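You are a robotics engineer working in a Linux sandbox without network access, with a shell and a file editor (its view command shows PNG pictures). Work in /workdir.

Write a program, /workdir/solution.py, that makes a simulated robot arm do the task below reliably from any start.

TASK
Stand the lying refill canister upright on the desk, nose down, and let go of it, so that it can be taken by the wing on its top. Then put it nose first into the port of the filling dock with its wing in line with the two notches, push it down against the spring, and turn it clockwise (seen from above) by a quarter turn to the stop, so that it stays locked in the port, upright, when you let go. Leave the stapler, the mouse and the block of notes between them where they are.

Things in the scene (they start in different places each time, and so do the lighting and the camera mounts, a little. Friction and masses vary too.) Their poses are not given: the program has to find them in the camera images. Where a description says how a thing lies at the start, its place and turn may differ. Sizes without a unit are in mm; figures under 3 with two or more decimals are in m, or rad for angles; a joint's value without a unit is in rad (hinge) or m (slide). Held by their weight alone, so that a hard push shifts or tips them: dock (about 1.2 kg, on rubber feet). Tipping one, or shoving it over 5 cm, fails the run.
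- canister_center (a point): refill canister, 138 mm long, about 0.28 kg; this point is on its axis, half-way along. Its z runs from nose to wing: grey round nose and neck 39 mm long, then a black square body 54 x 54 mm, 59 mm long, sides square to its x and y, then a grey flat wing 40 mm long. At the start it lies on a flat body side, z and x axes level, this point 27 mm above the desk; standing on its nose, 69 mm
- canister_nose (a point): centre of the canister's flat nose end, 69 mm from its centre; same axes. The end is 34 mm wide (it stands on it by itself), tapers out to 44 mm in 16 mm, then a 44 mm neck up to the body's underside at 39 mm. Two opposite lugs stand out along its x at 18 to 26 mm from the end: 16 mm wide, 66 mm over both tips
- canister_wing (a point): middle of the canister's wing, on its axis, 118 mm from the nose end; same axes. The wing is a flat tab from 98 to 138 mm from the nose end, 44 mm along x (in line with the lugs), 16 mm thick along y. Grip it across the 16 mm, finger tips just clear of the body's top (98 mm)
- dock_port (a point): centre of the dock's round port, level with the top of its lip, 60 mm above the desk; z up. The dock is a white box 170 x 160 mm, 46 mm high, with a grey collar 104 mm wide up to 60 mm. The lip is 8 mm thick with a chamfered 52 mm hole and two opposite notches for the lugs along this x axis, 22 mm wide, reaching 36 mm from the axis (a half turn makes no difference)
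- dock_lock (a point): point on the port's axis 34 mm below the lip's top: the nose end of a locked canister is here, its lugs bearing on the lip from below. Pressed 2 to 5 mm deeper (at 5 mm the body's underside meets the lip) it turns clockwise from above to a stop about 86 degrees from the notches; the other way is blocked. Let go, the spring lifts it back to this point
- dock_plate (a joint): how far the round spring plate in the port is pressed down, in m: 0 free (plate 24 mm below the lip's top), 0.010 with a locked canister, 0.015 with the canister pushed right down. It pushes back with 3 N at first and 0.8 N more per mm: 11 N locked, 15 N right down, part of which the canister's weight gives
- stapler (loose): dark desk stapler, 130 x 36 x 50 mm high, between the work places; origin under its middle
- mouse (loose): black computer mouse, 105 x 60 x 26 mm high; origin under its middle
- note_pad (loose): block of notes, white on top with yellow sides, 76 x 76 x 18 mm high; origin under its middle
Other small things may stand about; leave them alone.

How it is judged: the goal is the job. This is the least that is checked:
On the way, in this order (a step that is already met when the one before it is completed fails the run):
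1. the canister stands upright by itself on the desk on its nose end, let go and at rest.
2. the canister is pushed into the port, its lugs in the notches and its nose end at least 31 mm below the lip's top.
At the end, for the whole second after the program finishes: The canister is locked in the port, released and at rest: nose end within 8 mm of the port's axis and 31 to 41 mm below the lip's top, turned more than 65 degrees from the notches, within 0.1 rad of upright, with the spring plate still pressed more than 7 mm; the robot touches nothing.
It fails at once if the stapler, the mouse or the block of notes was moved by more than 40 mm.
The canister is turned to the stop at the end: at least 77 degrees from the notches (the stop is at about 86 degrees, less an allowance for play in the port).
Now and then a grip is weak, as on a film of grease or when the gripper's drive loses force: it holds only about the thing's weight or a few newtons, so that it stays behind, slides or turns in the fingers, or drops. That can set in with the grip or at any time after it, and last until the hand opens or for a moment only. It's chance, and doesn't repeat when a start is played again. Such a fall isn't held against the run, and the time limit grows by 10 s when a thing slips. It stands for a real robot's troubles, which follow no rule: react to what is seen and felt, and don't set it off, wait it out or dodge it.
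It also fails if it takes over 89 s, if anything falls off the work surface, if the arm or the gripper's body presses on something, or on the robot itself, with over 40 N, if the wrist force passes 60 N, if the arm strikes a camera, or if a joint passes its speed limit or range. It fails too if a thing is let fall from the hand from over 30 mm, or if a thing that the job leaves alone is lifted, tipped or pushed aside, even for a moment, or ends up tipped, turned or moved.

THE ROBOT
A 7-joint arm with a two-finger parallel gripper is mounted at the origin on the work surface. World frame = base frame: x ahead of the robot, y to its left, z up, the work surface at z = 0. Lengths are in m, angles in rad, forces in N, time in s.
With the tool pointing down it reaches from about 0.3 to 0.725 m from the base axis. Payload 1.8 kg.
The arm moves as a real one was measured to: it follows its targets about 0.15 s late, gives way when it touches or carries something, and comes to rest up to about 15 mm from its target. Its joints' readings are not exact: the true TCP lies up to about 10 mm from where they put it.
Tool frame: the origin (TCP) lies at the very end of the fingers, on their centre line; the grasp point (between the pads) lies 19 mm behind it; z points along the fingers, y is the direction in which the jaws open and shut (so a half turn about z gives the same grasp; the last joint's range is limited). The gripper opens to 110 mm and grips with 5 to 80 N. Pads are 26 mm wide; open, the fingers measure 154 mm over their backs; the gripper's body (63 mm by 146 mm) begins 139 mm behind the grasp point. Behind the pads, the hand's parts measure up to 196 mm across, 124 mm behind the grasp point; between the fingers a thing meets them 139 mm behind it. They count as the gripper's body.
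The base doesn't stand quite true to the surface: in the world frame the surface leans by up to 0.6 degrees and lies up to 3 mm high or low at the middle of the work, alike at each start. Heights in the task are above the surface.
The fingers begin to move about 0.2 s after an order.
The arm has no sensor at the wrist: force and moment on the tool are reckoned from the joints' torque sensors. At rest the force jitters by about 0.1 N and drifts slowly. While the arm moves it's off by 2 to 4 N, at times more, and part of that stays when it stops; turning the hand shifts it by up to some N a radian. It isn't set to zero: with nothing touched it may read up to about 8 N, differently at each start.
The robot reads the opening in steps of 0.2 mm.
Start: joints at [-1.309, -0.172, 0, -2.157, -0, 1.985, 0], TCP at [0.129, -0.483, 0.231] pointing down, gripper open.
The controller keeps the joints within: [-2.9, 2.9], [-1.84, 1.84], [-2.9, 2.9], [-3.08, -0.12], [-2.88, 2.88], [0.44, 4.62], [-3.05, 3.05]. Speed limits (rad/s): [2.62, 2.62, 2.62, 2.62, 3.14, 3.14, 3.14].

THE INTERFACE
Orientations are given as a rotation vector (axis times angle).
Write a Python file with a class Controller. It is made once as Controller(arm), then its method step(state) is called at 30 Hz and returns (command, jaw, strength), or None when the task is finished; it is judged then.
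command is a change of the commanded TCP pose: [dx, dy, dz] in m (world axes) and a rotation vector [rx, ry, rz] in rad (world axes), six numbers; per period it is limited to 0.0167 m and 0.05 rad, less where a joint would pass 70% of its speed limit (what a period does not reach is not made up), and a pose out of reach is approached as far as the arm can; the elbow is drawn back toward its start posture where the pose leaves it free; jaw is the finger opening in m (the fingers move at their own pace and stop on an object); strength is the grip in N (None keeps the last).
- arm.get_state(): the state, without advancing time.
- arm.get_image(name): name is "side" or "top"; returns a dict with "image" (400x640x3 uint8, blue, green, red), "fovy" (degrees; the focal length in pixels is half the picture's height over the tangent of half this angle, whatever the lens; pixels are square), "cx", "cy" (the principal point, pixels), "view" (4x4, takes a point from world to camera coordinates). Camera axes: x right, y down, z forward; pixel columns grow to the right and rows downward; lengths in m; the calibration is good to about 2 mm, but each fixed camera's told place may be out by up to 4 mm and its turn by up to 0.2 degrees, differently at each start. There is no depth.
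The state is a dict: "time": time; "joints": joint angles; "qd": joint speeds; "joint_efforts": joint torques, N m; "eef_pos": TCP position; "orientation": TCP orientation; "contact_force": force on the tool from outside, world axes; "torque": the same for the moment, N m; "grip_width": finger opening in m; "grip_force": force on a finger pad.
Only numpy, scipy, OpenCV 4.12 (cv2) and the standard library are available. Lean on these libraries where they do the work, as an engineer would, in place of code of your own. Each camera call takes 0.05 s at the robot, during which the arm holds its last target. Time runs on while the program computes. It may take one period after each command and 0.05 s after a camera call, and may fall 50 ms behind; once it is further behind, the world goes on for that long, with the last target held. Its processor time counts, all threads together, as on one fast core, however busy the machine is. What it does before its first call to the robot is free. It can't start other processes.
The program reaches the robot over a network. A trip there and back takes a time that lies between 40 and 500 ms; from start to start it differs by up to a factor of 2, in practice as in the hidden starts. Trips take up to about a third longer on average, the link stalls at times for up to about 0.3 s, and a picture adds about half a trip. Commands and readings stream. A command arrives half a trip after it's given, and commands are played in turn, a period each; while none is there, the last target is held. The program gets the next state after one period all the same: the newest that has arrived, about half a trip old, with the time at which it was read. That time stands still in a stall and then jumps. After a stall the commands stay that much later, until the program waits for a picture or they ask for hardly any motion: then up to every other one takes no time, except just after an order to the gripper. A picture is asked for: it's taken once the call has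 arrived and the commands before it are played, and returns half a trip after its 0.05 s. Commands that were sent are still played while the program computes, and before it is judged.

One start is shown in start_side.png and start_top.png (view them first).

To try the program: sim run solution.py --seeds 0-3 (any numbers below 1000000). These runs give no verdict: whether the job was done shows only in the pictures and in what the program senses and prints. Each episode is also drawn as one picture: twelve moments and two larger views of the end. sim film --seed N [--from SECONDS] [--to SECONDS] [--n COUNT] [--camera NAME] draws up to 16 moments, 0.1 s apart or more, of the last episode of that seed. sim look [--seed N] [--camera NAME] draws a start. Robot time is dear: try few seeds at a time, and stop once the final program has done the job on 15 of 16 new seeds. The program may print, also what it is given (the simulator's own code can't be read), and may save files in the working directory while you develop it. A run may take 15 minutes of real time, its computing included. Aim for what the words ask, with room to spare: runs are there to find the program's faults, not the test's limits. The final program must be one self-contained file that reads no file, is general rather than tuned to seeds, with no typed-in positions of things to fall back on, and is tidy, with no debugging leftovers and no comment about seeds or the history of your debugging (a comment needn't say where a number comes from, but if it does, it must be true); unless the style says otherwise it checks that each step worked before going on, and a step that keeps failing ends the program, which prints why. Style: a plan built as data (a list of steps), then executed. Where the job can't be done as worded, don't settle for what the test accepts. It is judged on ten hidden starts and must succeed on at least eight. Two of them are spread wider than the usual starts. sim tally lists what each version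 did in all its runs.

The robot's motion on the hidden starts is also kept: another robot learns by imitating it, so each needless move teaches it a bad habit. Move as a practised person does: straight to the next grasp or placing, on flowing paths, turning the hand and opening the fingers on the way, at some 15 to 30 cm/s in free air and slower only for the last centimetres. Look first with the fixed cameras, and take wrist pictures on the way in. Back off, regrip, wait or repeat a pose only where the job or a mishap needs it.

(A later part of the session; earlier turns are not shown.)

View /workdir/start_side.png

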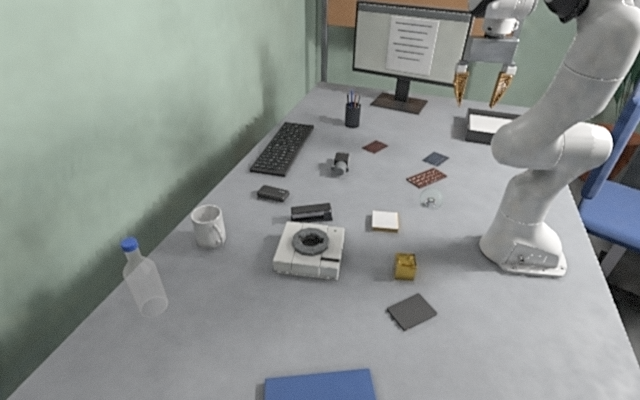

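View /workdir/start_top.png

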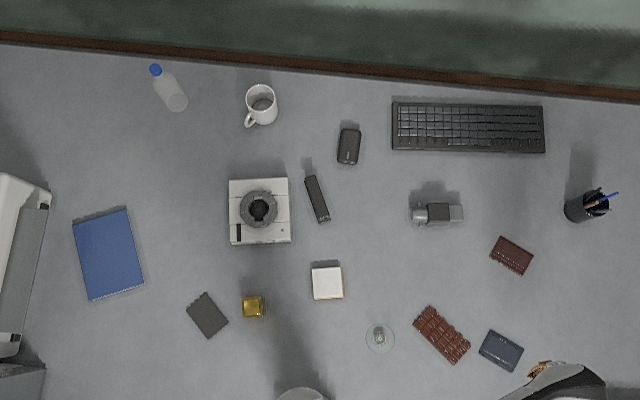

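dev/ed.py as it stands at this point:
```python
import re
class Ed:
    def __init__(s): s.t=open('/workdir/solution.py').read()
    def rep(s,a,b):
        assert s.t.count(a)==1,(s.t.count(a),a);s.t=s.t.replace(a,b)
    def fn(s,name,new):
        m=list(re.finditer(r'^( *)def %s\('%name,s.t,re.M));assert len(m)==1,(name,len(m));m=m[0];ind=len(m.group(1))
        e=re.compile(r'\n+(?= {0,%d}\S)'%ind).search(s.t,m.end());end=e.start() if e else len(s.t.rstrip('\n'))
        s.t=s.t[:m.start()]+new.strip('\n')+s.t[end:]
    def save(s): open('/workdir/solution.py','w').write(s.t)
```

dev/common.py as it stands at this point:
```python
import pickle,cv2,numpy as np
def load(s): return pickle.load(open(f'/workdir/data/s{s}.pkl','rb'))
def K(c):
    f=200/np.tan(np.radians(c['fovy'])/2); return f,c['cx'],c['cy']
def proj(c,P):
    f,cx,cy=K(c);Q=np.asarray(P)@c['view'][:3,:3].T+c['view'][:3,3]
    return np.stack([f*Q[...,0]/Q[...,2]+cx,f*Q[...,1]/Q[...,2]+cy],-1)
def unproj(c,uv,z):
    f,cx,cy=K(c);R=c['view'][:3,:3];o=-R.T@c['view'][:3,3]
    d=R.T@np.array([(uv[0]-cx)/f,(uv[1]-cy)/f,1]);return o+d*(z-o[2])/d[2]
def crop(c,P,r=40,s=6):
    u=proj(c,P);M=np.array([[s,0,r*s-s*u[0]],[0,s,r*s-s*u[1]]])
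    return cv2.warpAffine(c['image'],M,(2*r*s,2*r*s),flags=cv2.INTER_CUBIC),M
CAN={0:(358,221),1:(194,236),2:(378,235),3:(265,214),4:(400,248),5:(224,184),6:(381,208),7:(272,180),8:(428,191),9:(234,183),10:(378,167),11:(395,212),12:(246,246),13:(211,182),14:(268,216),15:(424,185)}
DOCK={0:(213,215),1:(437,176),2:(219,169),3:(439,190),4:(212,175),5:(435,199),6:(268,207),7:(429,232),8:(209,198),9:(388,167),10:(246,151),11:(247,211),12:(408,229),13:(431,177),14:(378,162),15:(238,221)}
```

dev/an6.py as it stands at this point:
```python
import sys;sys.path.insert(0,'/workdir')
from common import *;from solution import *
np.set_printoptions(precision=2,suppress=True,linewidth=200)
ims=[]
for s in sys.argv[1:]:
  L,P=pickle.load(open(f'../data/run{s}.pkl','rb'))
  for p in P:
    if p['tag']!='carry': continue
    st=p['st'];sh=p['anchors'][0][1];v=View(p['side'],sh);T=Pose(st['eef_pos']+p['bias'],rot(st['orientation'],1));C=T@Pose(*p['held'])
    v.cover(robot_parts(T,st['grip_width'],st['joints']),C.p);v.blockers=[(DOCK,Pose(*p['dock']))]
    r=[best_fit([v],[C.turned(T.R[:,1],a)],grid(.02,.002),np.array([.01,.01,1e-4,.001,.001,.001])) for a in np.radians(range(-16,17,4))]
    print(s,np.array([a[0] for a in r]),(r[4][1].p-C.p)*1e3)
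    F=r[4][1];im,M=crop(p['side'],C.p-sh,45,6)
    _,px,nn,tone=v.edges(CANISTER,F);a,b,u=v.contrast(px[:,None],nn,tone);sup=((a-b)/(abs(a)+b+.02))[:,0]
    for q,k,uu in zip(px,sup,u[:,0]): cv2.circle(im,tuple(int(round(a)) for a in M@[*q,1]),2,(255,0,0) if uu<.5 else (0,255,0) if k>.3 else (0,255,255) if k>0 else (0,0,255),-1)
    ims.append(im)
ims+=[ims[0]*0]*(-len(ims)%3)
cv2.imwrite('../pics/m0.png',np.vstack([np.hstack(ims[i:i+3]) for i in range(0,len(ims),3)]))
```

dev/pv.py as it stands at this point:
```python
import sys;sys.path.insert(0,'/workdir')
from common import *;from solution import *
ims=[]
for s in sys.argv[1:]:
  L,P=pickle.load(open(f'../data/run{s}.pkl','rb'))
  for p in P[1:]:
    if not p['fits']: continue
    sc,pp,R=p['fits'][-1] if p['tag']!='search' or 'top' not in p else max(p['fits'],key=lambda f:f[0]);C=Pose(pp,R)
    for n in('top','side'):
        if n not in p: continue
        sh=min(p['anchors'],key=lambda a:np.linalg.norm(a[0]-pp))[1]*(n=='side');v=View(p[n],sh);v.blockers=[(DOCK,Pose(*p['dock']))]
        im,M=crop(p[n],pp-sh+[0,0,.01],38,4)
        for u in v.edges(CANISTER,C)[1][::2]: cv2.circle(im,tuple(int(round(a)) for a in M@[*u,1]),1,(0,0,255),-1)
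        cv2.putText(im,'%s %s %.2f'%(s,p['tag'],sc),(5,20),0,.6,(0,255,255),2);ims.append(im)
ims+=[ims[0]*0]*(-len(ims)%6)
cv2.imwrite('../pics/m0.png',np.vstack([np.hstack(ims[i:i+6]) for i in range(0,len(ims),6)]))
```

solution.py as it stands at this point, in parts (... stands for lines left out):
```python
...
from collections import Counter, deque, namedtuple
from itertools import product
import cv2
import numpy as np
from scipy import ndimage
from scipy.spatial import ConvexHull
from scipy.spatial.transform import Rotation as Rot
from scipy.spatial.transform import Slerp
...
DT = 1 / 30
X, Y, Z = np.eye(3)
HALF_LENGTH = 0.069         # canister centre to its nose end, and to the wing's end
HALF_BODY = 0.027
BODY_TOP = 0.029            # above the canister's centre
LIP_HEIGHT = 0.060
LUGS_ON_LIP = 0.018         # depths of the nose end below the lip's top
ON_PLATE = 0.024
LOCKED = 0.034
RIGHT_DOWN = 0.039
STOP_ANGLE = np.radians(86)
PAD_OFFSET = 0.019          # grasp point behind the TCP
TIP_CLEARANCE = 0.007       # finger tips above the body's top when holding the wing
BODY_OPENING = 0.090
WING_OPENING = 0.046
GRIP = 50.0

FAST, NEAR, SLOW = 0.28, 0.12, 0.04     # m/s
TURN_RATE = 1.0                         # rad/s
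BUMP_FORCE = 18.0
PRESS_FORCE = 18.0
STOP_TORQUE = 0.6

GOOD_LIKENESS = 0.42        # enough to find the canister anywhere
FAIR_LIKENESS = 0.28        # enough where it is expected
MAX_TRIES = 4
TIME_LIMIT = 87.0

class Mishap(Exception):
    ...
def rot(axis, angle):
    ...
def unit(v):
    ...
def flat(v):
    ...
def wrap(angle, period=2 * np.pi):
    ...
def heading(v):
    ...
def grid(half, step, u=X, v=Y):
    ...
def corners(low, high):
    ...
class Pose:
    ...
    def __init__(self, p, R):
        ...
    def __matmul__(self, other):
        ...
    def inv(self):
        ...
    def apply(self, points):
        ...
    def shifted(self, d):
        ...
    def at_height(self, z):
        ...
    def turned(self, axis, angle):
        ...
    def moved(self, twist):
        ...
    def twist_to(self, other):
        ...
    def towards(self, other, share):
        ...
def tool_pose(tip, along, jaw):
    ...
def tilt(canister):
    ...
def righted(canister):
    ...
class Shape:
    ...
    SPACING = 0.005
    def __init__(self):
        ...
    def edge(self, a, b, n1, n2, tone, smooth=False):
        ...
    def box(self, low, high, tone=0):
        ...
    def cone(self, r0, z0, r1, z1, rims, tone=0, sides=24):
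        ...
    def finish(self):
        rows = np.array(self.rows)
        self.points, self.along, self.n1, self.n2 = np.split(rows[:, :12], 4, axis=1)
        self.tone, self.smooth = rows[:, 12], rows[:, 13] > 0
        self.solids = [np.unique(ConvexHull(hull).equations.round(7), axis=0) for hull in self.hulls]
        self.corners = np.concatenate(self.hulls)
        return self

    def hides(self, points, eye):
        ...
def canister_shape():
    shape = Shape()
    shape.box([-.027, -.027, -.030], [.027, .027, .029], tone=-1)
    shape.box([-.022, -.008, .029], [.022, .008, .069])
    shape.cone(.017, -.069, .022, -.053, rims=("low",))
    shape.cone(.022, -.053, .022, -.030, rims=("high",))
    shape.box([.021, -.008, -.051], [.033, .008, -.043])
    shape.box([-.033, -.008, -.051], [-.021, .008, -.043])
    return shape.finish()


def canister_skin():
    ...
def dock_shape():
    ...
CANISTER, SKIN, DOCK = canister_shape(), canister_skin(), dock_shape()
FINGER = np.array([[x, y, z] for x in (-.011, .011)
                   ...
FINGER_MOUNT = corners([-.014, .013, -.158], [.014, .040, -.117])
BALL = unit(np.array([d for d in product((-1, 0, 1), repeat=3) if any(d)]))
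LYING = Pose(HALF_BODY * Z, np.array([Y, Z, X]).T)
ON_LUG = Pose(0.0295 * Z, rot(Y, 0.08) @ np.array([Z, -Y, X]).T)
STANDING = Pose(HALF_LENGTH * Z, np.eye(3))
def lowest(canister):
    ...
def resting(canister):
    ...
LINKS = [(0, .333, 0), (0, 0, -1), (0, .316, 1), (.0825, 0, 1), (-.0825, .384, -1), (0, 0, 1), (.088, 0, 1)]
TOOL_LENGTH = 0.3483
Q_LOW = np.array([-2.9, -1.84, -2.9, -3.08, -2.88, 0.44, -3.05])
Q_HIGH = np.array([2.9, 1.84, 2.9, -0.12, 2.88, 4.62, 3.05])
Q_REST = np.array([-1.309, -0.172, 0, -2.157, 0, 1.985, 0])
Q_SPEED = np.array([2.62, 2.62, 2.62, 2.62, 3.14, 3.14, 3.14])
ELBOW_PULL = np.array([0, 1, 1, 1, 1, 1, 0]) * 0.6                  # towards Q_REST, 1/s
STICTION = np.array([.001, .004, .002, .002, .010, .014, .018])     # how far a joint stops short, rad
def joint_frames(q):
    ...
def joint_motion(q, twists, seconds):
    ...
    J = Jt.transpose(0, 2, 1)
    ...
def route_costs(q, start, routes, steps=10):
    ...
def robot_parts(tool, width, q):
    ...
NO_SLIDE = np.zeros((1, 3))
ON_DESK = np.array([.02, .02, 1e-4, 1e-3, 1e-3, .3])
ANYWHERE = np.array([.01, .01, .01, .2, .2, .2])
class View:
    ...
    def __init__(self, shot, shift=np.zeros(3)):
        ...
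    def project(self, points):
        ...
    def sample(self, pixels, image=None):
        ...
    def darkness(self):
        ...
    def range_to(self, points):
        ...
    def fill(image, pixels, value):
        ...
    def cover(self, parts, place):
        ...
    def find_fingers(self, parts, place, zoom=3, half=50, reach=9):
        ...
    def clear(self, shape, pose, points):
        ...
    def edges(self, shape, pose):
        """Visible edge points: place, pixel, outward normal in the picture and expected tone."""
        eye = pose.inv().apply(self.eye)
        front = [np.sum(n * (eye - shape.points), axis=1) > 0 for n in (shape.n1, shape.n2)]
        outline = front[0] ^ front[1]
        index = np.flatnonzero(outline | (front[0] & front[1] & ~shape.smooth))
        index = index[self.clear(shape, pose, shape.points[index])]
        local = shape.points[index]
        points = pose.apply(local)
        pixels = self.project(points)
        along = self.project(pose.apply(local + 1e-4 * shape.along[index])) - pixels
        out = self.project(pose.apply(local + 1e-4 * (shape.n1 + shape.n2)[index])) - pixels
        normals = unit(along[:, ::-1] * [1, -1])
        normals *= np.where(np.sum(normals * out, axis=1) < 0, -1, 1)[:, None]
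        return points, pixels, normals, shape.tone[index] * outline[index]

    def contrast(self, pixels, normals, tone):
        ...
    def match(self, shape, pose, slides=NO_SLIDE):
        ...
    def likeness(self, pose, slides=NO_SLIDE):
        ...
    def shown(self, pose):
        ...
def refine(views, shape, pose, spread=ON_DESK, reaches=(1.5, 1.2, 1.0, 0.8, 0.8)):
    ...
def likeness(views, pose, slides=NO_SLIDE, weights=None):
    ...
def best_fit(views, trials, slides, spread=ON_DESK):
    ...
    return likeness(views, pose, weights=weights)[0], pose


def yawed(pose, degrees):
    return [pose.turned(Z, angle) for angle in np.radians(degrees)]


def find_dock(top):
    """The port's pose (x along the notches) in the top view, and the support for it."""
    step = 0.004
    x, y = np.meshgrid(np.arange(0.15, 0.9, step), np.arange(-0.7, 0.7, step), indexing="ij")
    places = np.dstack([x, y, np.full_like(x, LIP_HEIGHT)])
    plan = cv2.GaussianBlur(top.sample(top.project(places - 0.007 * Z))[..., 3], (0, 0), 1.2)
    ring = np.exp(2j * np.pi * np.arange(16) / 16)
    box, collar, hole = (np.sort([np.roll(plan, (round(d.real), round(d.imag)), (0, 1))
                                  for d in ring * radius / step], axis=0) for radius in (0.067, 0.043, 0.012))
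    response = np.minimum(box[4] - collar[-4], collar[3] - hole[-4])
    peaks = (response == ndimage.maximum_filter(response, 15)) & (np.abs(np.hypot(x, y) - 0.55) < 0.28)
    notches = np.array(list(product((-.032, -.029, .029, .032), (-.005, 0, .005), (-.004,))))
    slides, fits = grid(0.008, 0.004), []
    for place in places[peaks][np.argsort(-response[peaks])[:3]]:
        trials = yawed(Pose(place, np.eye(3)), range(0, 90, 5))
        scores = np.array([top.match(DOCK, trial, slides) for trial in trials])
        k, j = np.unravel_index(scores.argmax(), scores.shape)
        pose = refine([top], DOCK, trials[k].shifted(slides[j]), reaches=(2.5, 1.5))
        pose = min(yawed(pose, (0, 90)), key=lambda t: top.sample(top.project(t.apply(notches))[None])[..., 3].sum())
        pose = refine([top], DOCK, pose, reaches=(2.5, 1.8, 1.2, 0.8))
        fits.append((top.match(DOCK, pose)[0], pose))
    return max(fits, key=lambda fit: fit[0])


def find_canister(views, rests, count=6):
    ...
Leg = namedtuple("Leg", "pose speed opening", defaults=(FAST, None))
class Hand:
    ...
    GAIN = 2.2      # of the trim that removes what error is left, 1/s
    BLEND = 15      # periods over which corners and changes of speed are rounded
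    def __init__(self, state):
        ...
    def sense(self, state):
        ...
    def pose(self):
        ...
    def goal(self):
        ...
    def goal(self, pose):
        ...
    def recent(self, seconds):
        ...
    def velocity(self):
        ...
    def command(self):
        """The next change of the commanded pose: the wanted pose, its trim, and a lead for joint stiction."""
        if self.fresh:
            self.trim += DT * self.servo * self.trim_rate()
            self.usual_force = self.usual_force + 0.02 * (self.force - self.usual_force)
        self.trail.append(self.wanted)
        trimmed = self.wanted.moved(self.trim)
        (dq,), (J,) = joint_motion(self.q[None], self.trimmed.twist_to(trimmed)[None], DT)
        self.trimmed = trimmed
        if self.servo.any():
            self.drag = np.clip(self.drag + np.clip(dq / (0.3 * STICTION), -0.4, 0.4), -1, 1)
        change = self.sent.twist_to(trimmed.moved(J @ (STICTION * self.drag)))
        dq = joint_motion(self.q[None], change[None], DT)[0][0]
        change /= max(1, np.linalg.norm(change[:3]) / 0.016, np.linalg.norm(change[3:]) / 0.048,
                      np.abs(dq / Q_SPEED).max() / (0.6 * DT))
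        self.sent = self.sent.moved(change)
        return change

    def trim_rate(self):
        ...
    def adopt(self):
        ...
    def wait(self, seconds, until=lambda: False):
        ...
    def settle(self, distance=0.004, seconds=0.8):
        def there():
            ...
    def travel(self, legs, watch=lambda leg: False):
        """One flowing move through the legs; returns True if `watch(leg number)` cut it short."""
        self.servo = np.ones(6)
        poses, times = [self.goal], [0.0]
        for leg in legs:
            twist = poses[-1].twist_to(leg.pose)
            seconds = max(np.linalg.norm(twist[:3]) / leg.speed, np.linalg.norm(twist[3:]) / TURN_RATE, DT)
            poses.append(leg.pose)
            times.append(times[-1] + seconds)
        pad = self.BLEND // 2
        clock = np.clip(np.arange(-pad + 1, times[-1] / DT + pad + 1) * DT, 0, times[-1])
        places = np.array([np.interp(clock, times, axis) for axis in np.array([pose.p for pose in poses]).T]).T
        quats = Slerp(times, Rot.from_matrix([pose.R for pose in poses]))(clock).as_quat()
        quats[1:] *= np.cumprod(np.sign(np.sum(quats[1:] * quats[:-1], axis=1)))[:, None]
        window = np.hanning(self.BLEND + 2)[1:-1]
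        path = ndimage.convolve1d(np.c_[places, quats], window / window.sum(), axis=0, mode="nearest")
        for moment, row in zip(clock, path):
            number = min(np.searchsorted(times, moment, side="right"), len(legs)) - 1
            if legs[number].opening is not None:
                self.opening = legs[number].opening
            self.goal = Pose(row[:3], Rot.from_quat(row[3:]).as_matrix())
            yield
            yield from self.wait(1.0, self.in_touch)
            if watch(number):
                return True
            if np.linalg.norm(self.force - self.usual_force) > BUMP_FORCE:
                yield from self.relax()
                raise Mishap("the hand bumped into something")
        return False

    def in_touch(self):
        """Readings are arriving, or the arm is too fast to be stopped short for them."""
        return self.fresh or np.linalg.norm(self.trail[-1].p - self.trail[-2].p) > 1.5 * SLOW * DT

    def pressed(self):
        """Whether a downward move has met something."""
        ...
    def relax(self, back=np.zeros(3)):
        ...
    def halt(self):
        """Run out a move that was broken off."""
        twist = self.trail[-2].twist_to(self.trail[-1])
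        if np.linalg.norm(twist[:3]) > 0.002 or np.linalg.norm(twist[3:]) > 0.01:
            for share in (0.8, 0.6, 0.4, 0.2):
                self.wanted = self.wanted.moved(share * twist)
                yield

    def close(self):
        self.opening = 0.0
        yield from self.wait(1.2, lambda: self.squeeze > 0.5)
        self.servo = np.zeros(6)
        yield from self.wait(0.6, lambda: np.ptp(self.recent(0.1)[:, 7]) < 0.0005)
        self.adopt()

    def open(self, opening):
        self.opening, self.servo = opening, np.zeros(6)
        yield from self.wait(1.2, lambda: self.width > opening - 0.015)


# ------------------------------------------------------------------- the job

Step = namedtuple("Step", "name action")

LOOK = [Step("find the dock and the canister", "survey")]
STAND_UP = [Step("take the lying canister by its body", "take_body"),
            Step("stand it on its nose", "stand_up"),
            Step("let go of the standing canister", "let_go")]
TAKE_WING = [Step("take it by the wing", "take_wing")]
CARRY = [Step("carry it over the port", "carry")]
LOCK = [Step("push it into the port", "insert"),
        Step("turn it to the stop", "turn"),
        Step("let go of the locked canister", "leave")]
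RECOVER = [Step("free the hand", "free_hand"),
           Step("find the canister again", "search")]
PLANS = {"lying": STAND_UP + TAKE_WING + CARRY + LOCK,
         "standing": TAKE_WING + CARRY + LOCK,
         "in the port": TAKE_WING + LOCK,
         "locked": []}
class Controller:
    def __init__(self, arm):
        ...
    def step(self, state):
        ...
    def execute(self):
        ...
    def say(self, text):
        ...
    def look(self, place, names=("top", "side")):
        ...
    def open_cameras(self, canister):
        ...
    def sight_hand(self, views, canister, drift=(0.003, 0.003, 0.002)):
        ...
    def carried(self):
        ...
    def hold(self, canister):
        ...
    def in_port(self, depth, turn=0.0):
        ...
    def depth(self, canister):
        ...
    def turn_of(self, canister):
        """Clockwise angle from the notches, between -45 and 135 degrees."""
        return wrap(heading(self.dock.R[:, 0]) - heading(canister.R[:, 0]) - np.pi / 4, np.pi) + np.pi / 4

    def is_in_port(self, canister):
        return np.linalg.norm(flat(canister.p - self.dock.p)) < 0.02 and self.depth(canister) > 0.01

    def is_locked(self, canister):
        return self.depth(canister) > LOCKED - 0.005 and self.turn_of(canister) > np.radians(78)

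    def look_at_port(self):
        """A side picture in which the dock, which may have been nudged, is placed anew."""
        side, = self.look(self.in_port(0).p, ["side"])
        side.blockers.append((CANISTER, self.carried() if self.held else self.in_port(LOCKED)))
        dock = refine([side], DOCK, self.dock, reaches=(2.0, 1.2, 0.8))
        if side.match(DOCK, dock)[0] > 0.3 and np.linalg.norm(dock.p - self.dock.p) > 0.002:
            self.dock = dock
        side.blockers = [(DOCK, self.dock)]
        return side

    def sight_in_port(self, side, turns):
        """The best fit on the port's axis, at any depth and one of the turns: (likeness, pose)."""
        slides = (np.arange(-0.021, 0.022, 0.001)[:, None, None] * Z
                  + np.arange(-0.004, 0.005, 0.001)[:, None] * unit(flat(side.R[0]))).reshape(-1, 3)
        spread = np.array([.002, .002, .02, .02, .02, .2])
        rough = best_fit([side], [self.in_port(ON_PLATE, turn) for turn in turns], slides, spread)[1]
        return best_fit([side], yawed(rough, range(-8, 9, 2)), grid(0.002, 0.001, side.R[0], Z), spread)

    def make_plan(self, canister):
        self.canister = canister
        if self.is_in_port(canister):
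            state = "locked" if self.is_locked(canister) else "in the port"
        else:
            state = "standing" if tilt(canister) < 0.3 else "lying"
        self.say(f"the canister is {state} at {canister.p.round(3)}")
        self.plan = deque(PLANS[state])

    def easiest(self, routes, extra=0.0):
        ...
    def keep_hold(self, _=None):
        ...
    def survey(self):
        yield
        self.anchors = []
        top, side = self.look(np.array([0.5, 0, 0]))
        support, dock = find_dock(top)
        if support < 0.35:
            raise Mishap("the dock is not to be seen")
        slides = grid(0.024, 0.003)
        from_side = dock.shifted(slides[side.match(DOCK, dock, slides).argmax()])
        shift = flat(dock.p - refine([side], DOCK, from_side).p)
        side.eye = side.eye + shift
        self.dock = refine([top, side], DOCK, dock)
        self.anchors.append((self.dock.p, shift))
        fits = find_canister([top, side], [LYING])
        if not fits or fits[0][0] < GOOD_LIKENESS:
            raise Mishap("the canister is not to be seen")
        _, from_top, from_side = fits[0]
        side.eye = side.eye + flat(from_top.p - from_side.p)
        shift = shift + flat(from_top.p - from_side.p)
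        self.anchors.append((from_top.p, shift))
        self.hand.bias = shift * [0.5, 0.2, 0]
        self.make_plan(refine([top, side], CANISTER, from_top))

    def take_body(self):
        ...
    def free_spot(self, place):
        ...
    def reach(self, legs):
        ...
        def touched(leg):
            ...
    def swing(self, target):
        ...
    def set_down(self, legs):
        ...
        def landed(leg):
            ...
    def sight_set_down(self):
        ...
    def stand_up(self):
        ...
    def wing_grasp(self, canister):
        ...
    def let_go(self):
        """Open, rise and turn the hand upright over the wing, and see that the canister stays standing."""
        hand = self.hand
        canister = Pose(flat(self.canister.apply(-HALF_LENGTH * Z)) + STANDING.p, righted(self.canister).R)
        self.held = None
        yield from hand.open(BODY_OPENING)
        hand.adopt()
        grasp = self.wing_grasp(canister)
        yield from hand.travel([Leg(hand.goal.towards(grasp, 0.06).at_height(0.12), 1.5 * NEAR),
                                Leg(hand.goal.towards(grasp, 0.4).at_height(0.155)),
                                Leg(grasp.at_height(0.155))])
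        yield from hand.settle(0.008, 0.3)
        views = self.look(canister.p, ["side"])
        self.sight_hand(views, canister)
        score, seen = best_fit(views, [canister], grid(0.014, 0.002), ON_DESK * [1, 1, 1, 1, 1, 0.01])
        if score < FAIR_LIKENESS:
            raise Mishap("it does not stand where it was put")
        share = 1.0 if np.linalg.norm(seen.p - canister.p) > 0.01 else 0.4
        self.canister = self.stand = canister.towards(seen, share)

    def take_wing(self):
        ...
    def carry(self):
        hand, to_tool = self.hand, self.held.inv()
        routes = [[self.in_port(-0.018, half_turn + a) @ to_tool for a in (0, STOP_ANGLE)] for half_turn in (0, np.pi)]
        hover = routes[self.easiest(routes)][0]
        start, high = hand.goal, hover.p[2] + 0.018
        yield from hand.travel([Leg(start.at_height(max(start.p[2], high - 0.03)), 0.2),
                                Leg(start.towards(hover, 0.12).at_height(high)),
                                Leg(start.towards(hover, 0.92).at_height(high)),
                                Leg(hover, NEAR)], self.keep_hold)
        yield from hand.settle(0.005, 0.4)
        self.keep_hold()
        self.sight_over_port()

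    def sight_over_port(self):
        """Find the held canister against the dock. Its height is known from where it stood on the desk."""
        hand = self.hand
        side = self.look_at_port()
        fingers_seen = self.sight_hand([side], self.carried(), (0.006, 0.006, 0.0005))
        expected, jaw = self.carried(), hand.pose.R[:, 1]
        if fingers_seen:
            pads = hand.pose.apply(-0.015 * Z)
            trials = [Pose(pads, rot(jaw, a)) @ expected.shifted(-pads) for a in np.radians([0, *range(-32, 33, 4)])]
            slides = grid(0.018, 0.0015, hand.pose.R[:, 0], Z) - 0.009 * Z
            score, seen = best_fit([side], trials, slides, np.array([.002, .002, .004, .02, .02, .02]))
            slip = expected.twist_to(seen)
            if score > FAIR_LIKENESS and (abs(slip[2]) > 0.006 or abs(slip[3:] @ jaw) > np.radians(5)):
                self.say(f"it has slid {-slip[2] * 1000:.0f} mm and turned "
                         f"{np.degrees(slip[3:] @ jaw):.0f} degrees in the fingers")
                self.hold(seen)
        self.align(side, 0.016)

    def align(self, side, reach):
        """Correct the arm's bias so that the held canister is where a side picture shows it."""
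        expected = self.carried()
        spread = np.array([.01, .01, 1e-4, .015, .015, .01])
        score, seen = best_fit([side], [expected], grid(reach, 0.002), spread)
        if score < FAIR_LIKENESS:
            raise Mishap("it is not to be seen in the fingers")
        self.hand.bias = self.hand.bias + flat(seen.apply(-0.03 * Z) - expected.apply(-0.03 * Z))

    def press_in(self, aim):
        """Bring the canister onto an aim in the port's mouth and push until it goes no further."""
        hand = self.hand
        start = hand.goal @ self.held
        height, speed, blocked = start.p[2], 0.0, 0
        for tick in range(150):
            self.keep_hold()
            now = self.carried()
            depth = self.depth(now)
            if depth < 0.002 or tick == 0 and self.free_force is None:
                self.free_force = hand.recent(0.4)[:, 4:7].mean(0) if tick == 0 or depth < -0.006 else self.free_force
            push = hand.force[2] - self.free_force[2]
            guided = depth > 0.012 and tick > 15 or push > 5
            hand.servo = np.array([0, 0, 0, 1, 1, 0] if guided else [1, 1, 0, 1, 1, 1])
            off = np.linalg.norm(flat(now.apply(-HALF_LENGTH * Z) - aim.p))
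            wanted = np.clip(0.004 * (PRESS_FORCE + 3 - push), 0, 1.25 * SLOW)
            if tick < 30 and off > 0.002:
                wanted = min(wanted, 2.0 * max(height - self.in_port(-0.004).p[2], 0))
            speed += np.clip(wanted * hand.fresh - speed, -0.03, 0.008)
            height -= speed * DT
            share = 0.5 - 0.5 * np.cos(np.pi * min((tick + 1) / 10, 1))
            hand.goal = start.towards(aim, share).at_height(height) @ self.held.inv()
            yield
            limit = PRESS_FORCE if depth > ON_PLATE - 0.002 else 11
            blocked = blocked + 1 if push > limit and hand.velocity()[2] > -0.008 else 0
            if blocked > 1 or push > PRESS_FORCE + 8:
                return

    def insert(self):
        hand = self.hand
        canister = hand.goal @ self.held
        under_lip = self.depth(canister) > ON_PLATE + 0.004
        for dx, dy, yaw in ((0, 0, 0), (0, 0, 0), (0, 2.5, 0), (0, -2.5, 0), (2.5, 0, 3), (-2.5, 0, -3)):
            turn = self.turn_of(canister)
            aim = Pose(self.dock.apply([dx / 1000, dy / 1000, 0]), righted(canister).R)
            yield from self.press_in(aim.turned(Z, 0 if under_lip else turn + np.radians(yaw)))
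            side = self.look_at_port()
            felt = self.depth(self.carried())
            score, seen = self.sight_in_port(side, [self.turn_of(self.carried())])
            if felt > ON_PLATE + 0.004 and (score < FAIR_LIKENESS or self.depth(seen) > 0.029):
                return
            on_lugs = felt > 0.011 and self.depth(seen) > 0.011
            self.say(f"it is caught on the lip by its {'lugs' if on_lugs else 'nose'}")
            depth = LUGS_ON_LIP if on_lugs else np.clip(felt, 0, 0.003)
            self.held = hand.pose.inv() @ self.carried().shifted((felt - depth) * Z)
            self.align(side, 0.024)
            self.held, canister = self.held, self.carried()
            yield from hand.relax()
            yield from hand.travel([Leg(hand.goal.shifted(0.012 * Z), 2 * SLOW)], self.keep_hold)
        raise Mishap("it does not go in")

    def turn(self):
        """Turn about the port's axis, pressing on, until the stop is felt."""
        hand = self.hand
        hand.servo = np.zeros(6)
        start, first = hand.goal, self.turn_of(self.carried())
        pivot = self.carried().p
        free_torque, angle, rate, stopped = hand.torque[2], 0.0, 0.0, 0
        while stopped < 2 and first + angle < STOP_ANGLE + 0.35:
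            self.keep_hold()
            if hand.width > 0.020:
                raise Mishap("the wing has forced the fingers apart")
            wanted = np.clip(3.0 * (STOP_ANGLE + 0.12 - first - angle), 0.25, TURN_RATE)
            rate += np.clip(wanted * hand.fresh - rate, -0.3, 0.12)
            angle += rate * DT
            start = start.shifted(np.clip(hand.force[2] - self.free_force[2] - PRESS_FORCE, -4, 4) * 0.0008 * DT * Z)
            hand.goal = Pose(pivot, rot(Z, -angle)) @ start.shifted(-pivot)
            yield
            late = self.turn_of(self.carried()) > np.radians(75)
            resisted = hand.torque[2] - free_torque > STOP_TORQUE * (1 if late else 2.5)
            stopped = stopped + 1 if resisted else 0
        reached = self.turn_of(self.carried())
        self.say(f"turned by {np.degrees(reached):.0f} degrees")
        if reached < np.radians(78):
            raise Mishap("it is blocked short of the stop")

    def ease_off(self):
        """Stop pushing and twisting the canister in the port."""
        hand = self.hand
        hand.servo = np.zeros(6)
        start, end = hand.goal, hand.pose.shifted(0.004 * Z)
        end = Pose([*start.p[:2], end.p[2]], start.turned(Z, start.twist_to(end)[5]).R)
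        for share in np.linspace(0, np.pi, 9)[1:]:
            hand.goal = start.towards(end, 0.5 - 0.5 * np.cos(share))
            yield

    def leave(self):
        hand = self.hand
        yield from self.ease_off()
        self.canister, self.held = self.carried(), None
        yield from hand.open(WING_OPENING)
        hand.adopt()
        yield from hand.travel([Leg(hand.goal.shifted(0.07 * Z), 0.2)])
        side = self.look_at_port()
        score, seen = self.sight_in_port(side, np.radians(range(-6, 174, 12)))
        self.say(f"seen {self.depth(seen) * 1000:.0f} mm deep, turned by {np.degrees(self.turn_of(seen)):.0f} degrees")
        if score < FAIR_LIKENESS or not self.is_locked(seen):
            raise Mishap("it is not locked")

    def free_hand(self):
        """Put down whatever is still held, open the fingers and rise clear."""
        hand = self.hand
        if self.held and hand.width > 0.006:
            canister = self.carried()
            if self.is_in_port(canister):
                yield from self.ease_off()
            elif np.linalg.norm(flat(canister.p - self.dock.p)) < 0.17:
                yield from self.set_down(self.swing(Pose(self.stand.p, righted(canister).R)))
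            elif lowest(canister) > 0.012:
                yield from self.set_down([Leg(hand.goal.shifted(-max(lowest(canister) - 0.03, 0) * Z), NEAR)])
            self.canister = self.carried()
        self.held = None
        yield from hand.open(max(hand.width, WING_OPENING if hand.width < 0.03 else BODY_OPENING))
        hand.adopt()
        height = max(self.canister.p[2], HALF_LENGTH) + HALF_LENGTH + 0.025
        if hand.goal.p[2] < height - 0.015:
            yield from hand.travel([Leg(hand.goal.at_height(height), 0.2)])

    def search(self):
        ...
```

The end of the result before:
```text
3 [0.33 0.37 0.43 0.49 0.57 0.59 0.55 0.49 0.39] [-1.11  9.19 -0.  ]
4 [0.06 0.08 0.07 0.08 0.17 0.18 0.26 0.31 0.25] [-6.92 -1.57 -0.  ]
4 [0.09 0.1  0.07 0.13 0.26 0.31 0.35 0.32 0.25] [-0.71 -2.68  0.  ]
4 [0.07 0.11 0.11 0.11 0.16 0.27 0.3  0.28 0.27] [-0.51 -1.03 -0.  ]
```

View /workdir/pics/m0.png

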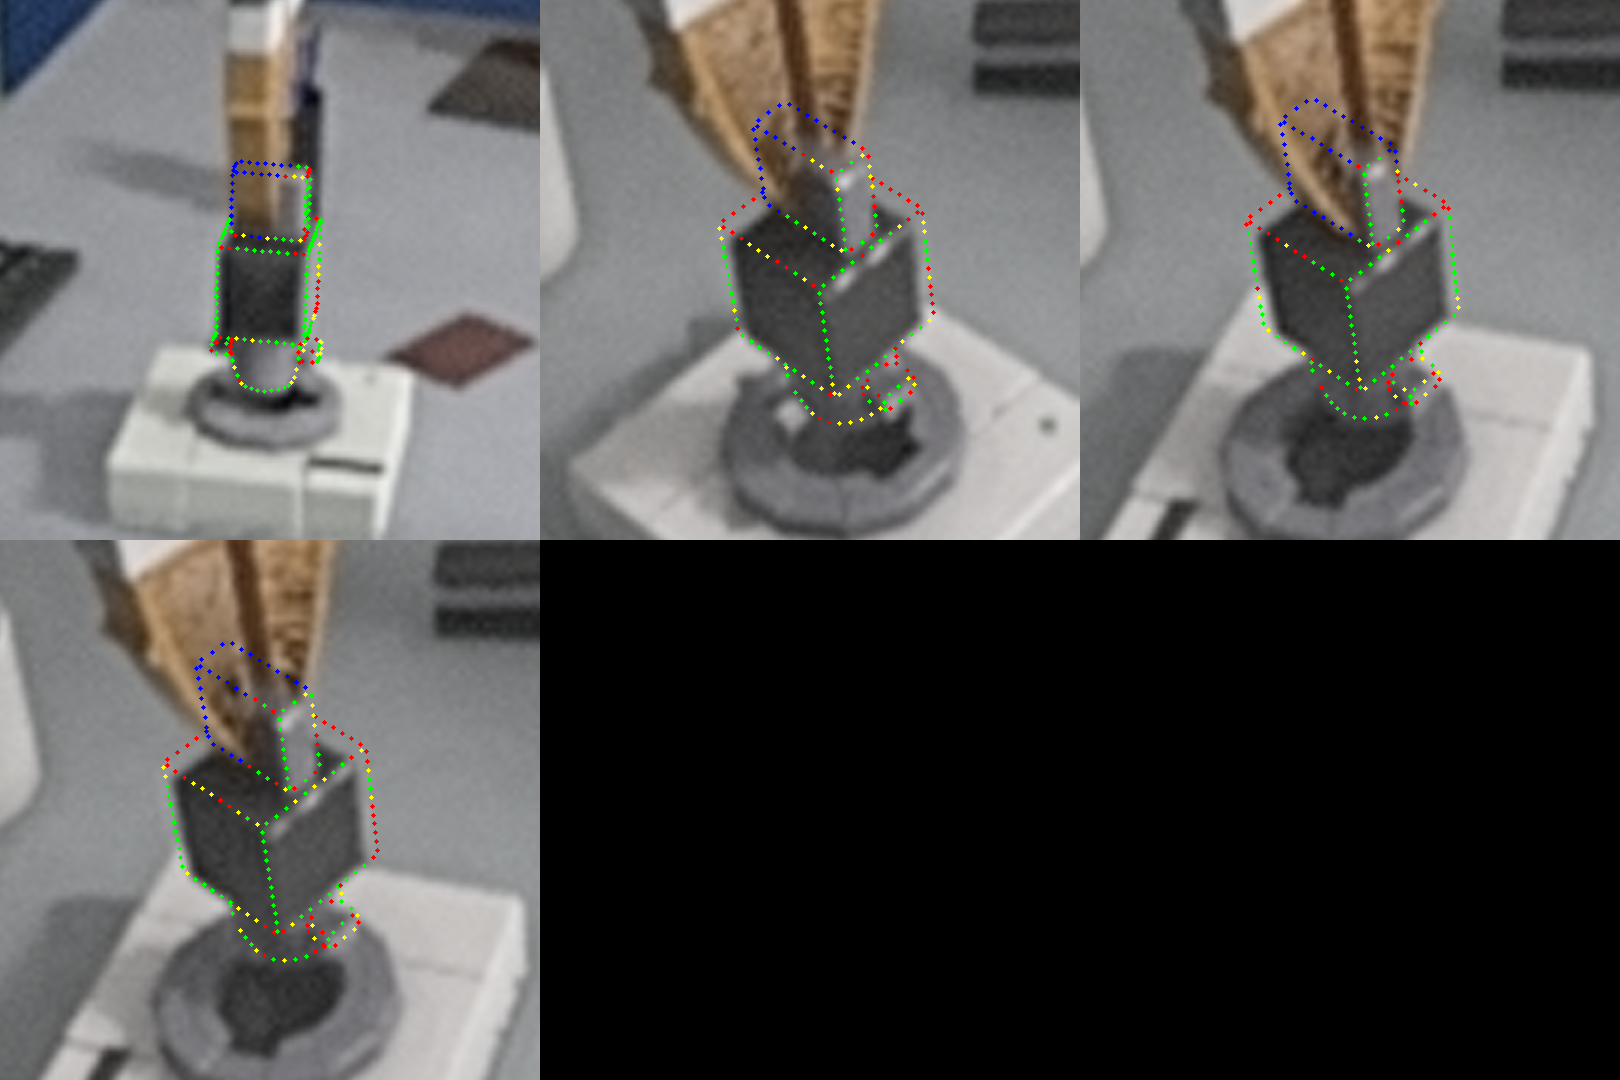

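```bash
cd /workdir/dev; python3 - <<'E'
from ed import Ed
e=Ed()
e.fn('edge','''
    def edge(self, a, b, n1, n2, tone, smooth=False, radius=0.0):
        """n1, n2: normals of the faces that meet; tone: -1 darker, +1 lighter than what is behind."""
        count = max(1, round(np.linalg.norm(b - a) / self.SPACING))
        for s in (np.arange(count) + 0.5) / count:
            self.rows.append(np.r_[a + s * (b - a), unit(b - a), n1, n2, tone, smooth, radius])
''')
e.fn('box','''
    def box(self, low, high, tone=0, radius=0.0):
        """A box whose edges are rounded to a radius."""
        ends, axes = np.array([low, high]), np.eye(3)
        self.hulls.append(corners(low, high))
        for k, u, v in product(range(3), (0, 1), (0, 1)):
            i, j = (k + 1) % 3, (k + 2) % 3
            foot = axes[i] * ends[u, i] + axes[j] * ends[v, j]
            self.edge(foot + axes[k] * (ends[0, k] + radius / 2), foot + axes[k] * (ends[1, k] - radius / 2),
                      axes[i] * (2 * u - 1), axes[j] * (2 * v - 1), tone, radius=radius)
''')
e.rep("self.tone, self.smooth = rows[:, 12], rows[:, 13] > 0","self.tone, self.smooth, self.radius = rows[:, 12], rows[:, 13] > 0, rows[:, 14:]")
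e.rep('''        local = shape.points[index]
        points = pose.apply(local)
''','''        local, corner = shape.points[index], (shape.n1 + shape.n2)[index]
        grazing = unit(np.cross(shape.along[index], eye - local))
        grazing *= np.sign(np.sum(grazing * corner, axis=1, keepdims=True))
        outward = np.where(outline[index, None], grazing, unit(corner))
        local = local + shape.radius[index] * (outward - corner)
        points = pose.apply(local)
''')
e.rep("local + 1e-4 * (shape.n1 + shape.n2)[index]","local + 1e-4 * outward")
e.save()
E
cat > an7.py <<'E'
import sys;sys.path.insert(0,'/workdir')
from common import *;from solution import *;import solution as S
np.set_printoptions(precision=3,suppress=True,linewidth=200)
import os
if not os.path.exists('../data/items.pkl'):
  items=[]
  for s in range(16):
    d=load(s);V=[View(d[n][0]) for n in('top','side')];f=find_canister(V,[LYING])[0];D=find_dock(V[0])[1]
    items+=[('lt',d['top'][0],f[1].p,f[1].R,None),('ls',d['side'][0],f[2].p,f[2].R,None)]
  for s in (3,4):
    for p in pickle.load(open(f'../data/run{s}.pkl','rb'))[1]:
        if p['tag'] in('carry','let_go'):
            st=p['st'];T=Pose(st['eef_pos']+p['bias'],rot(st['orientation'],1));C=T@Pose(*p['held']) if p['held'] else Pose(*p['fits'][-1][1:])
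            items.append(('u',p['side'],C.p-p['anchors'][0][1],C.R,(T.p-p['anchors'][0][1],T.R,st['grip_width'],st['joints'])))
  pickle.dump(items,open('../data/items.pkl','wb'))
I=[]
for k,c,p,R,h in pickle.load(open('../data/items.pkl','rb')):
    v=View(c)
    if h: v.cover(robot_parts(Pose(h[0],h[1]),h[2],h[3]),p)
    I.append((k,v,Pose(p,R)))
def ev(rb=.005,hb=.027,z0=-.03,z1=.029,rw=.002,rl=.002,wx=.022,rn=.022):
    shape = Shape()
    shape.box([-hb, -hb, z0], [hb, hb, z1], tone=-1,radius=rb)
    shape.box([-wx, -.008, z1], [wx, .008, .069],radius=rw)
    shape.cone(.017, -.069, rn, -.053, rims=("low",))
    shape.cone(rn, -.053, rn, z0, rims=("high",))
    shape.box([.021, -.008, -.051], [.033, .008, -.043],radius=rl)
    shape.box([-.033, -.008, -.051], [-.021, .008, -.043],radius=rl)
    S.CANISTER=shape.finish();r={}
    for k,v,P in I: r.setdefault(k,[]).append(v.match(S.CANISTER,best_fit([v],[P],grid(.014 if k=='u' else .004,.002))[1])[0])
    return np.array([np.mean(r[k]) for k in('lt','ls','u')])
for n,vals in dict(rb=[0,.002,.004,.006,.008,.01],hb=[.025,.026,.027],z0=[-.032,-.028,-.026],z1=[.025,.027,.031],rw=[0,.004],rl=[0,.0035],wx=[.021,.02],rn=[.021,.02]).items():
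    for x in vals: print(n,x,ev(**{n:x}))
E
python3 an7.py
```

```text
rb 0 [0.282 0.317 0.26 ]
rb 0.002 [0.296 0.334 0.304]
rb 0.004 [0.305 0.345 0.336]
rb 0.006 [0.312 0.355 0.356]
rb 0.008 [0.307 0.354 0.366]
rb 0.01 [0.304 0.359 0.376]
hb 0.025 [0.289 0.35  0.381]
hb 0.026 [0.297 0.349 0.371]
hb 0.027 [0.31  0.35  0.348]
z0 -0.032 [0.294 0.346 0.341]
z0 -0.028 [0.309 0.347 0.344]
z0 -0.026 [0.285 0.345 0.338]
z1 0.025 [0.268 0.349 0.356]
z1 0.027 [0.286 0.352 0.335]
z1 0.031 [0.315 0.345 0.341]
rw 0 [0.305 0.349 0.339]
rw 0.004 [0.314 0.356 0.357]
rl 0 [0.301 0.344 0.341]
rl 0.0035 [0.313 0.352 0.353]
wx 0.021 [0.307 0.351 0.35 ]
wx 0.02 [0.303 0.347 0.361]
rn 0.021 [0.306 0.347 0.345]
rn 0.02 [0.302 0.344 0.345]
```

```bash
cd /workdir/dev; python3 - <<'E'
from ed import Ed
e=Ed()
e.rep("[.027, .027, .029], tone=-1)","[.027, .027, .029], tone=-1, radius=.007)")
e.rep("[.022, .008, .069])","[.022, .008, .069], radius=.003)")
e.rep("[.033, .008, -.043])","[.033, .008, -.043], radius=.003)");e.rep("[-.021, .008, -.043])","[-.021, .008, -.043], radius=.003)")
e.rep('''        (dq,), (J,) = joint_motion(self.q[None], self.trimmed.twist_to(trimmed)[None], DT)
''','''        ahead = self.q + joint_motion(self.q[None], self.reading.twist_to(self.sent)[None], 0.2)[0]
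        (dq,), (J,) = joint_motion(ahead, self.trimmed.twist_to(trimmed)[None], DT)
''')
e.rep("dq = joint_motion(self.q[None], change[None], DT)[0][0]","dq = joint_motion(ahead, change[None], DT)[0][0]")
e.rep('''            self.usual_force = self.usual_force + 0.02 * (self.force - self.usual_force)
''','''            self.usual_force = self.usual_force + 0.03 * self.servo[2] * np.clip(self.force - self.usual_force, -4, 4)
''')
e.rep('''        for moment, row in zip(clock, path):
''','''        bump = max(BUMP_FORCE, np.linalg.norm(self.force - self.usual_force) + 6)
        for moment, row in zip(clock, path):
''')
e.rep("self.usual_force) > BUMP_FORCE:","self.usual_force) > bump:")
e.fn('close','''
    def close(self):
        before, self.opening = self.width, 0.0
        yield from self.wait(1.0, lambda: self.width < before - 0.003)
        self.servo = np.zeros(6)
        yield from self.wait(0.8, lambda: self.fresh and np.ptp(self.recent(0.11)[:, 7]) < 0.001)
        self.adopt()
''')
e.rep('''         "in the port": TAKE_WING + LOCK,
         "locked": []}''','''         "in the port": TAKE_WING + LOCK}''')
e.rep('''"locked" if self.is_locked(canister) else "in the port"''','"in the port"')
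e.rep('''    def is_locked(self, canister):
        return self.depth(canister) > LOCKED - 0.005 and self.turn_of(canister) > np.radians(78)

''','')
e.rep("if score < FAIR_LIKENESS or not self.is_locked(seen):","if score > FAIR_LIKENESS and (self.depth(seen) < LOCKED - 0.006 or self.turn_of(seen) < np.radians(65)):\n            raise Mishap(\"it has not stayed locked\")\n        if score < FAIR_LIKENESS / 2:")
e.rep('raise Mishap("it is not locked")','raise Mishap("it is not to be seen in the port")')
e.fn('look_at_port','''
    def look_at_port(self):
        """A side picture in which the dock, which may have been nudged or twisted, is placed anew."""
        side, = self.look(self.in_port(0).p, ["side"])
        side.blockers.append((CANISTER, self.carried() if self.held else self.in_port(LOCKED)))
        if side.match(DOCK, self.dock)[0] < 0.4:
            dock = search(side.match, DOCK, yawed(self.dock, range(-40, 13, 3)), grid(0.015, 0.003))
            dock = refine([side], DOCK, dock)
            if side.match(DOCK, dock)[0] > max(0.25, side.match(DOCK, self.dock)[0] + 0.05):
                self.dock = dock
        side.blockers = [(DOCK, self.dock)]
        return side
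'''.replace("search(side.match, DOCK, ","match_dock(side, "))
e.rep('''def find_dock(top):''','''def match_dock(view, trials, slides):
    scores = np.array([view.match(DOCK, trial, slides) for trial in trials])
    k, j = np.unravel_index(scores.argmax(), scores.shape)
    return trials[k].shifted(slides[j])


def find_dock(top):''')
e.rep('''        trials = yawed(Pose(place, np.eye(3)), range(0, 90, 5))
        scores = np.array([top.match(DOCK, trial, slides) for trial in trials])
        k, j = np.unravel_index(scores.argmax(), scores.shape)
        pose = refine([top], DOCK, trials[k].shifted(slides[j]), reaches=(2.5, 1.5))
''','''        pose = match_dock(top, yawed(Pose(place, np.eye(3)), range(0, 90, 5)), grid(0.008, 0.004))
        pose = refine([top], DOCK, pose, reaches=(2.5, 1.5))
''')
e.rep("    slides, fits = grid(0.008, 0.004), []\n","    fits = []\n")
e.rep('''        slides = grid(0.024, 0.003)
        from_side = dock.shifted(slides[side.match(DOCK, dock, slides).argmax()])
        shift = flat(dock.p - refine([side], DOCK, from_side).p)
''','''        shift = flat(dock.p - refine([side], DOCK, match_dock(side, [dock], grid(0.027, 0.003))).p)
''')
e.fn('sight_over_port','''
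    def sight_over_port(self):
        """Find the held canister against the dock. Its height is known from where it stood on the desk."""
        hand = self.hand
        side = self.look_at_port()
        if self.sight_hand([side], self.carried(), (0.006, 0.006, 0.0005)):
            expected, pads = self.carried(), hand.pose.apply(-0.015 * Z)
            along_wing, jaw = hand.pose.R[:, 0], hand.pose.R[:, 1]
            slides = grid(0.012, 0.0015, along_wing, Z)
            slides, spread = np.r_[slides, slides - 0.022 * Z], np.array([.002, .002, .004, .005, .005, .005])
            score, seen = best_fit([side], [expected], slides, spread)
            if score < 0.5:
                trials = [Pose(pads, rot(jaw, a)) @ expected.shifted(-pads) for a in np.radians(range(-30, 31, 6))]
                turned = best_fit([side], trials, slides, spread)
                if turned[0] > score + 0.12:
                    score, seen = turned
            slip = expected.twist_to(seen)
            if score > FAIR_LIKENESS and (slip[2] < -0.007 or abs(slip[3:] @ jaw) > np.radians(8)):
                self.say(f"it has slid {-slip[2] * 1000:.0f} mm and turned "
                         f"{np.degrees(slip[3:] @ jaw):.0f} degrees in the fingers")
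                self.hold(seen)
            elif score > FAIR_LIKENESS:
                self.hold(expected.shifted((along_wing @ side.R[0]) ** 2 * (slip[:3] @ along_wing) * along_wing))
        self.align(side, 0.016)
''')
e.rep("spread = np.array([.01, .01, 1e-4, .015, .015, .01])","spread = np.array([.01, .01, 1e-4, .005, .005, .005])")
e.rep('''        if score < FAIR_LIKENESS:
            raise Mishap("it is not to be seen in the fingers")
        self.hand.bias = self.hand.bias + flat(seen.apply(-0.03 * Z) - expected.apply(-0.03 * Z))
''','''        if score < FAIR_LIKENESS / 2:
            raise Mishap("it is not to be seen in the fingers")
        self.hand.bias = self.hand.bias + flat(seen.p - expected.p)
''')
e.fn('press_in','''
    def press_in(self, aim):
        """Bring the canister onto an aim in the port's mouth and push until it goes no further."""
        hand = self.hand
        start = hand.goal @ self.held
        height, speed, blocked, free = start.p[2], 0.0, 0, deque([hand.force], maxlen=10)
        for tick in range(150):
            self.keep_hold()
            now = self.carried()
            depth, off = self.depth(now), np.linalg.norm(flat(now.apply(-HALF_LENGTH * Z) - aim.p))
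            if depth < -0.005 or tick == 0:
                free.append(hand.force)
                self.free_force = np.median(free, axis=0)
            push = hand.force[2] - self.free_force[2]
            guided = push > 5 or (depth > LUGS_ON_LIP - 0.003 and tick > 15)
            hand.servo = np.array([0, 0, 0, 1, 1, 0] if guided else [1, 1, 0, 1, 1, 1])
            wanted = np.clip(0.004 * (PRESS_FORCE + 3 - push), 0, 1.25 * SLOW)
            if tick < 40 and not guided and off > 0.002:
                floor = self.in_port(0.012 if off < 0.006 else -0.002).p[2]
                wanted = np.clip(3.0 * (height - floor), 0, wanted)
            speed += np.clip(wanted * hand.fresh - speed, -0.03, 0.008)
            height -= speed * DT
            share = 0.5 - 0.5 * np.cos(np.pi * min((tick + 1) / 8, 1))
            hand.goal = start.towards(aim, share).at_height(height) @ self.held.inv()
            yield
            limit = PRESS_FORCE if depth > ON_PLATE - 0.002 else 11
            blocked = blocked + 1 if push > limit and hand.velocity()[2] > -0.008 else 0
            if blocked > 1 or push > PRESS_FORCE + 8:
                return
''')
e.fn('turn','''
    def turn(self):
        """Turn about the port's axis, pressing on: gently until the lugs are under the lip, and into the stop."""
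        hand = self.hand
        hand.servo = np.zeros(6)
        start, first = hand.goal, self.turn_of(self.carried())
        pivot = self.carried().p
        free_torque, angle, rate, resisted = hand.torque[2], 0.0, 0.0, 0
        while resisted < 2:
            self.keep_hold()
            if hand.width > 0.019:
                raise Mishap("the wing has forced the fingers apart")
            wanted = np.clip(min(0.3 + 2.2 * angle, 3.0 * (STOP_ANGLE + 0.1 - first - angle)), 0.25, TURN_RATE)
            rate += np.clip(wanted * hand.fresh - rate, -0.3, 0.12)
            angle += rate * DT
            start = start.shifted(np.clip(hand.force[2] - self.free_force[2] - PRESS_FORCE, -4, 4) * 0.0008 * DT * Z)
            hand.goal = Pose(pivot, rot(Z, -angle)) @ start.shifted(-pivot)
            yield
            reached = self.turn_of(self.carried())
            limit = np.interp(np.degrees(reached), (70, 75, 82, 86), (0.7, 0.9, 0.9, STOP_TORQUE))
            over = reached > STOP_ANGLE + 0.13 or first + angle > STOP_ANGLE + 0.4
            resisted = resisted + 1 if hand.torque[2] - free_torque > limit or over else 0
        self.say(f"turned by {np.degrees(reached):.0f} degrees")
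        if reached < np.radians(80):
            raise Mishap("it is blocked short of the stop")
''')
e.rep("STOP_TORQUE = 0.6","STOP_TORQUE = 0.5")
e.fn('ease_off','''
    def ease_off(self):
        """Stop twisting the canister in the port and let the spring lift it: to the lip, or out of the notches."""
        hand, canister = self.hand, self.carried()
        hand.servo = np.zeros(6)
        if self.depth(canister) > ON_PLATE and self.turn_of(canister) < np.radians(30):
            back = canister.turned(Z, self.turn_of(canister)) @ self.held.inv()
            yield from hand.glide(back.at_height(hand.goal.p[2] + 0.008), 0.4)
            yield from hand.wait(0.2)
            yield from hand.glide(back.shifted(min(self.depth(canister) - ON_PLATE, 0.015) * Z), 0.5)
            yield from hand.wait(0.2)
        else:
            start, end = hand.goal, hand.pose
            yield from hand.glide(start.turned(Z, start.twist_to(end)[5]).at_height(end.p[2] + 0.004), 0.27)
''')
e.rep('''    def in_touch(self):''','''    def glide(self, end, seconds):
        """A short move in contact, unguarded and untrimmed."""
        start = self.goal
        for phase in np.linspace(0, np.pi, round(seconds / DT) + 1)[1:]:
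            self.goal = start.towards(end, 0.5 - 0.5 * np.cos(phase))
            yield

    def in_touch(self):''')
e.rep("            self.held, canister = self.held, self.carried()\n","            canister = self.carried()\n")
e.save()
E
python3 an6.py 3 4; cat > sweep.py <<'E'
import sys;sys.path.insert(0,'/workdir')
from common import *;from solution import *;import solution as S
class A:
    def get_state(s): return d['state']
d=load(0)
for x,y in ((.42,.14),(.42,.38),(.65,.14),(.62,.34),(.42,-.14),(.42,-.36),(.65,-.14),(.62,-.32),(.52,.25),(.52,-.25)):
  o=[]
  for h in range(-180,180,30):
    c=Controller(A());c.hand=Hand(d['state']);c.dock=Pose([.55,-np.sign(y)*.25,.06],np.eye(3));c.canister=Pose([x,y,0],rot(Z,np.radians(h)))@LYING
    oo=c.easiest
    def e(r,extra=0):
        k=oo(r,extra);cs=route_costs(c.hand.q,c.hand.goal,[r[k]])[0]
        g,s=r[k][0],r[k][-1];o.append('%2.0f/%2.0f/%4.0f:%4.1f'%(np.degrees(np.arccos(-g.R[2,2])),np.degrees(np.arccos(-s.R[2,2])),np.degrees(wrap(heading(s.R[:,1])-heading(g.R[:,1]))),cs));return k
    c.easiest=e;next(c.take_body())
  print(x,y,' '.join(o))
E
python3 sweep.py
```

```text
3 [0.35 0.42 0.46 0.52 0.6  0.6  0.58 0.55 0.45] [-1.53 11.15  0.  ]
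4 [0.11 0.16 0.17 0.28 0.39 0.36 0.37 0.37 0.34] [-8.05  1.61 -0.  ]
4 [0.13 0.13 0.2  0.33 0.43 0.48 0.44 0.35 0.29] [-2.08  0.67 -0.  ]
4 [0.14 0.13 0.2  0.29 0.39 0.46 0.42 0.35 0.33] [-1.53  2.39 -0.  ]
0.42 0.14 22/68/ -60:21.4 22/68/  90:16.2 30/60/  90: 8.0 52/38/   0: 5.5 52/38/   0: 5.0 45/45/ -30: 5.5 38/52/ -60: 5.9 38/52/  90: 6.0 38/52/  30: 6.5 38/52/   0: 6.4 22/68/   0:18.2 22/68/ -30:21.2
0.42 0.38 30/60/ -60:27.0 22/68/  90:21.2 30/60/  90:21.1 52/38/  30: 6.9 52/38/   0: 5.8 45/45/   0: 6.2 38/52/ -30: 7.2 30/60/ -60: 7.8 30/60/  60: 8.4 38/52/  30: 8.7 22/68/   0:23.6 22/68/ -30:24.4
0.65 0.14 22/68/ -90: 7.5 30/60/  90: 5.7 38/52/  60: 5.3 45/45/   0: 4.9 38/52/   0: 5.4 22/68/ -30: 7.6 22/68/ -60:10.7 22/68/  60: 9.7 22/68/  30: 7.7 30/60/   0: 5.9 38/52/ -30: 8.3 38/52/ -60:12.1
0.62 0.34 38/52/ -90:22.6 22/68/ -90:12.8 38/52/  60: 6.7 45/45/  30: 5.5 45/45/   0: 5.4 22/68/   0: 8.6 22/68/ -60:22.4 22/68/   0:49.3 22/68/  60:20.3 22/68/   0: 9.0 30/60/   0:12.6 38/52/ -60:17.9
0.42 -0.14 22/68/ -90:10.0 45/45/  30: 6.2 45/45/   0: 4.8 45/45/   0: 4.5 38/52/ -30: 4.8 38/52/ -60: 5.1 38/52/  60: 5.1 38/52/  30: 5.1 38/52/   0: 5.0 38/52/   0: 5.1 22/68/   0: 8.4 22/68/ -60:11.3
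0.42 -0.36 38/52/  30: 6.0 45/45/  -0: 4.7 38/52/   0: 4.2 38/52/ -30: 4.6 30/60/ -60: 4.8 30/60/  90: 4.7 30/60/  30: 4.9 38/52/   0: 4.7 38/52/   0: 4.5 38/52/ -30: 5.2 22/68/ -60: 6.3 22/68/ -90: 5.7
0.65 -0.14 30/60/  90: 4.8 38/52/  60: 5.1 45/45/  30: 4.3 38/52/   0: 4.5 22/68/ -30: 6.6 22/68/ -60: 8.5 22/68/  60: 9.5 22/68/  30: 7.2 30/60/   0: 5.2 45/45/   0: 5.1 30/60/ -60: 5.9 30/60/ -90: 6.2
0.62 -0.32 30/60/  90: 4.5 45/45/  30: 4.6 45/45/   0: 4.2 22/68/   0: 6.5 22/68/ -60:14.0 22/68/   0:26.8 22/68/  60:17.8 22/68/  30: 6.5 38/52/   0: 4.7 38/52/ -30: 4.5 30/60/ -60: 5.3 30/60/ -90: 4.8
0.52 0.25 22/68/  90:18.5 22/68/ -90:16.4 30/60/  60: 6.7 45/45/   0: 5.8 45/45/   0: 5.2 38/52/ -30: 5.8 30/60/ -60: 6.5 30/60/  90: 6.9 30/60/  60: 6.7 30/60/  30: 6.4 30/60/   0:17.7 30/60/ -30:20.0
0.52 -0.25 30/60/  60: 6.3 38/52/  30: 5.1 45/45/   0: 4.2 38/52/   0: 4.7 30/60/ -60: 4.7 30/60/ -90: 5.2 30/60/  60: 5.2 30/60/  30: 4.7 38/52/   0: 4.6 38/52/   0: 5.0 30/60/ -60: 6.2 38/52/ -90: 5.4
```

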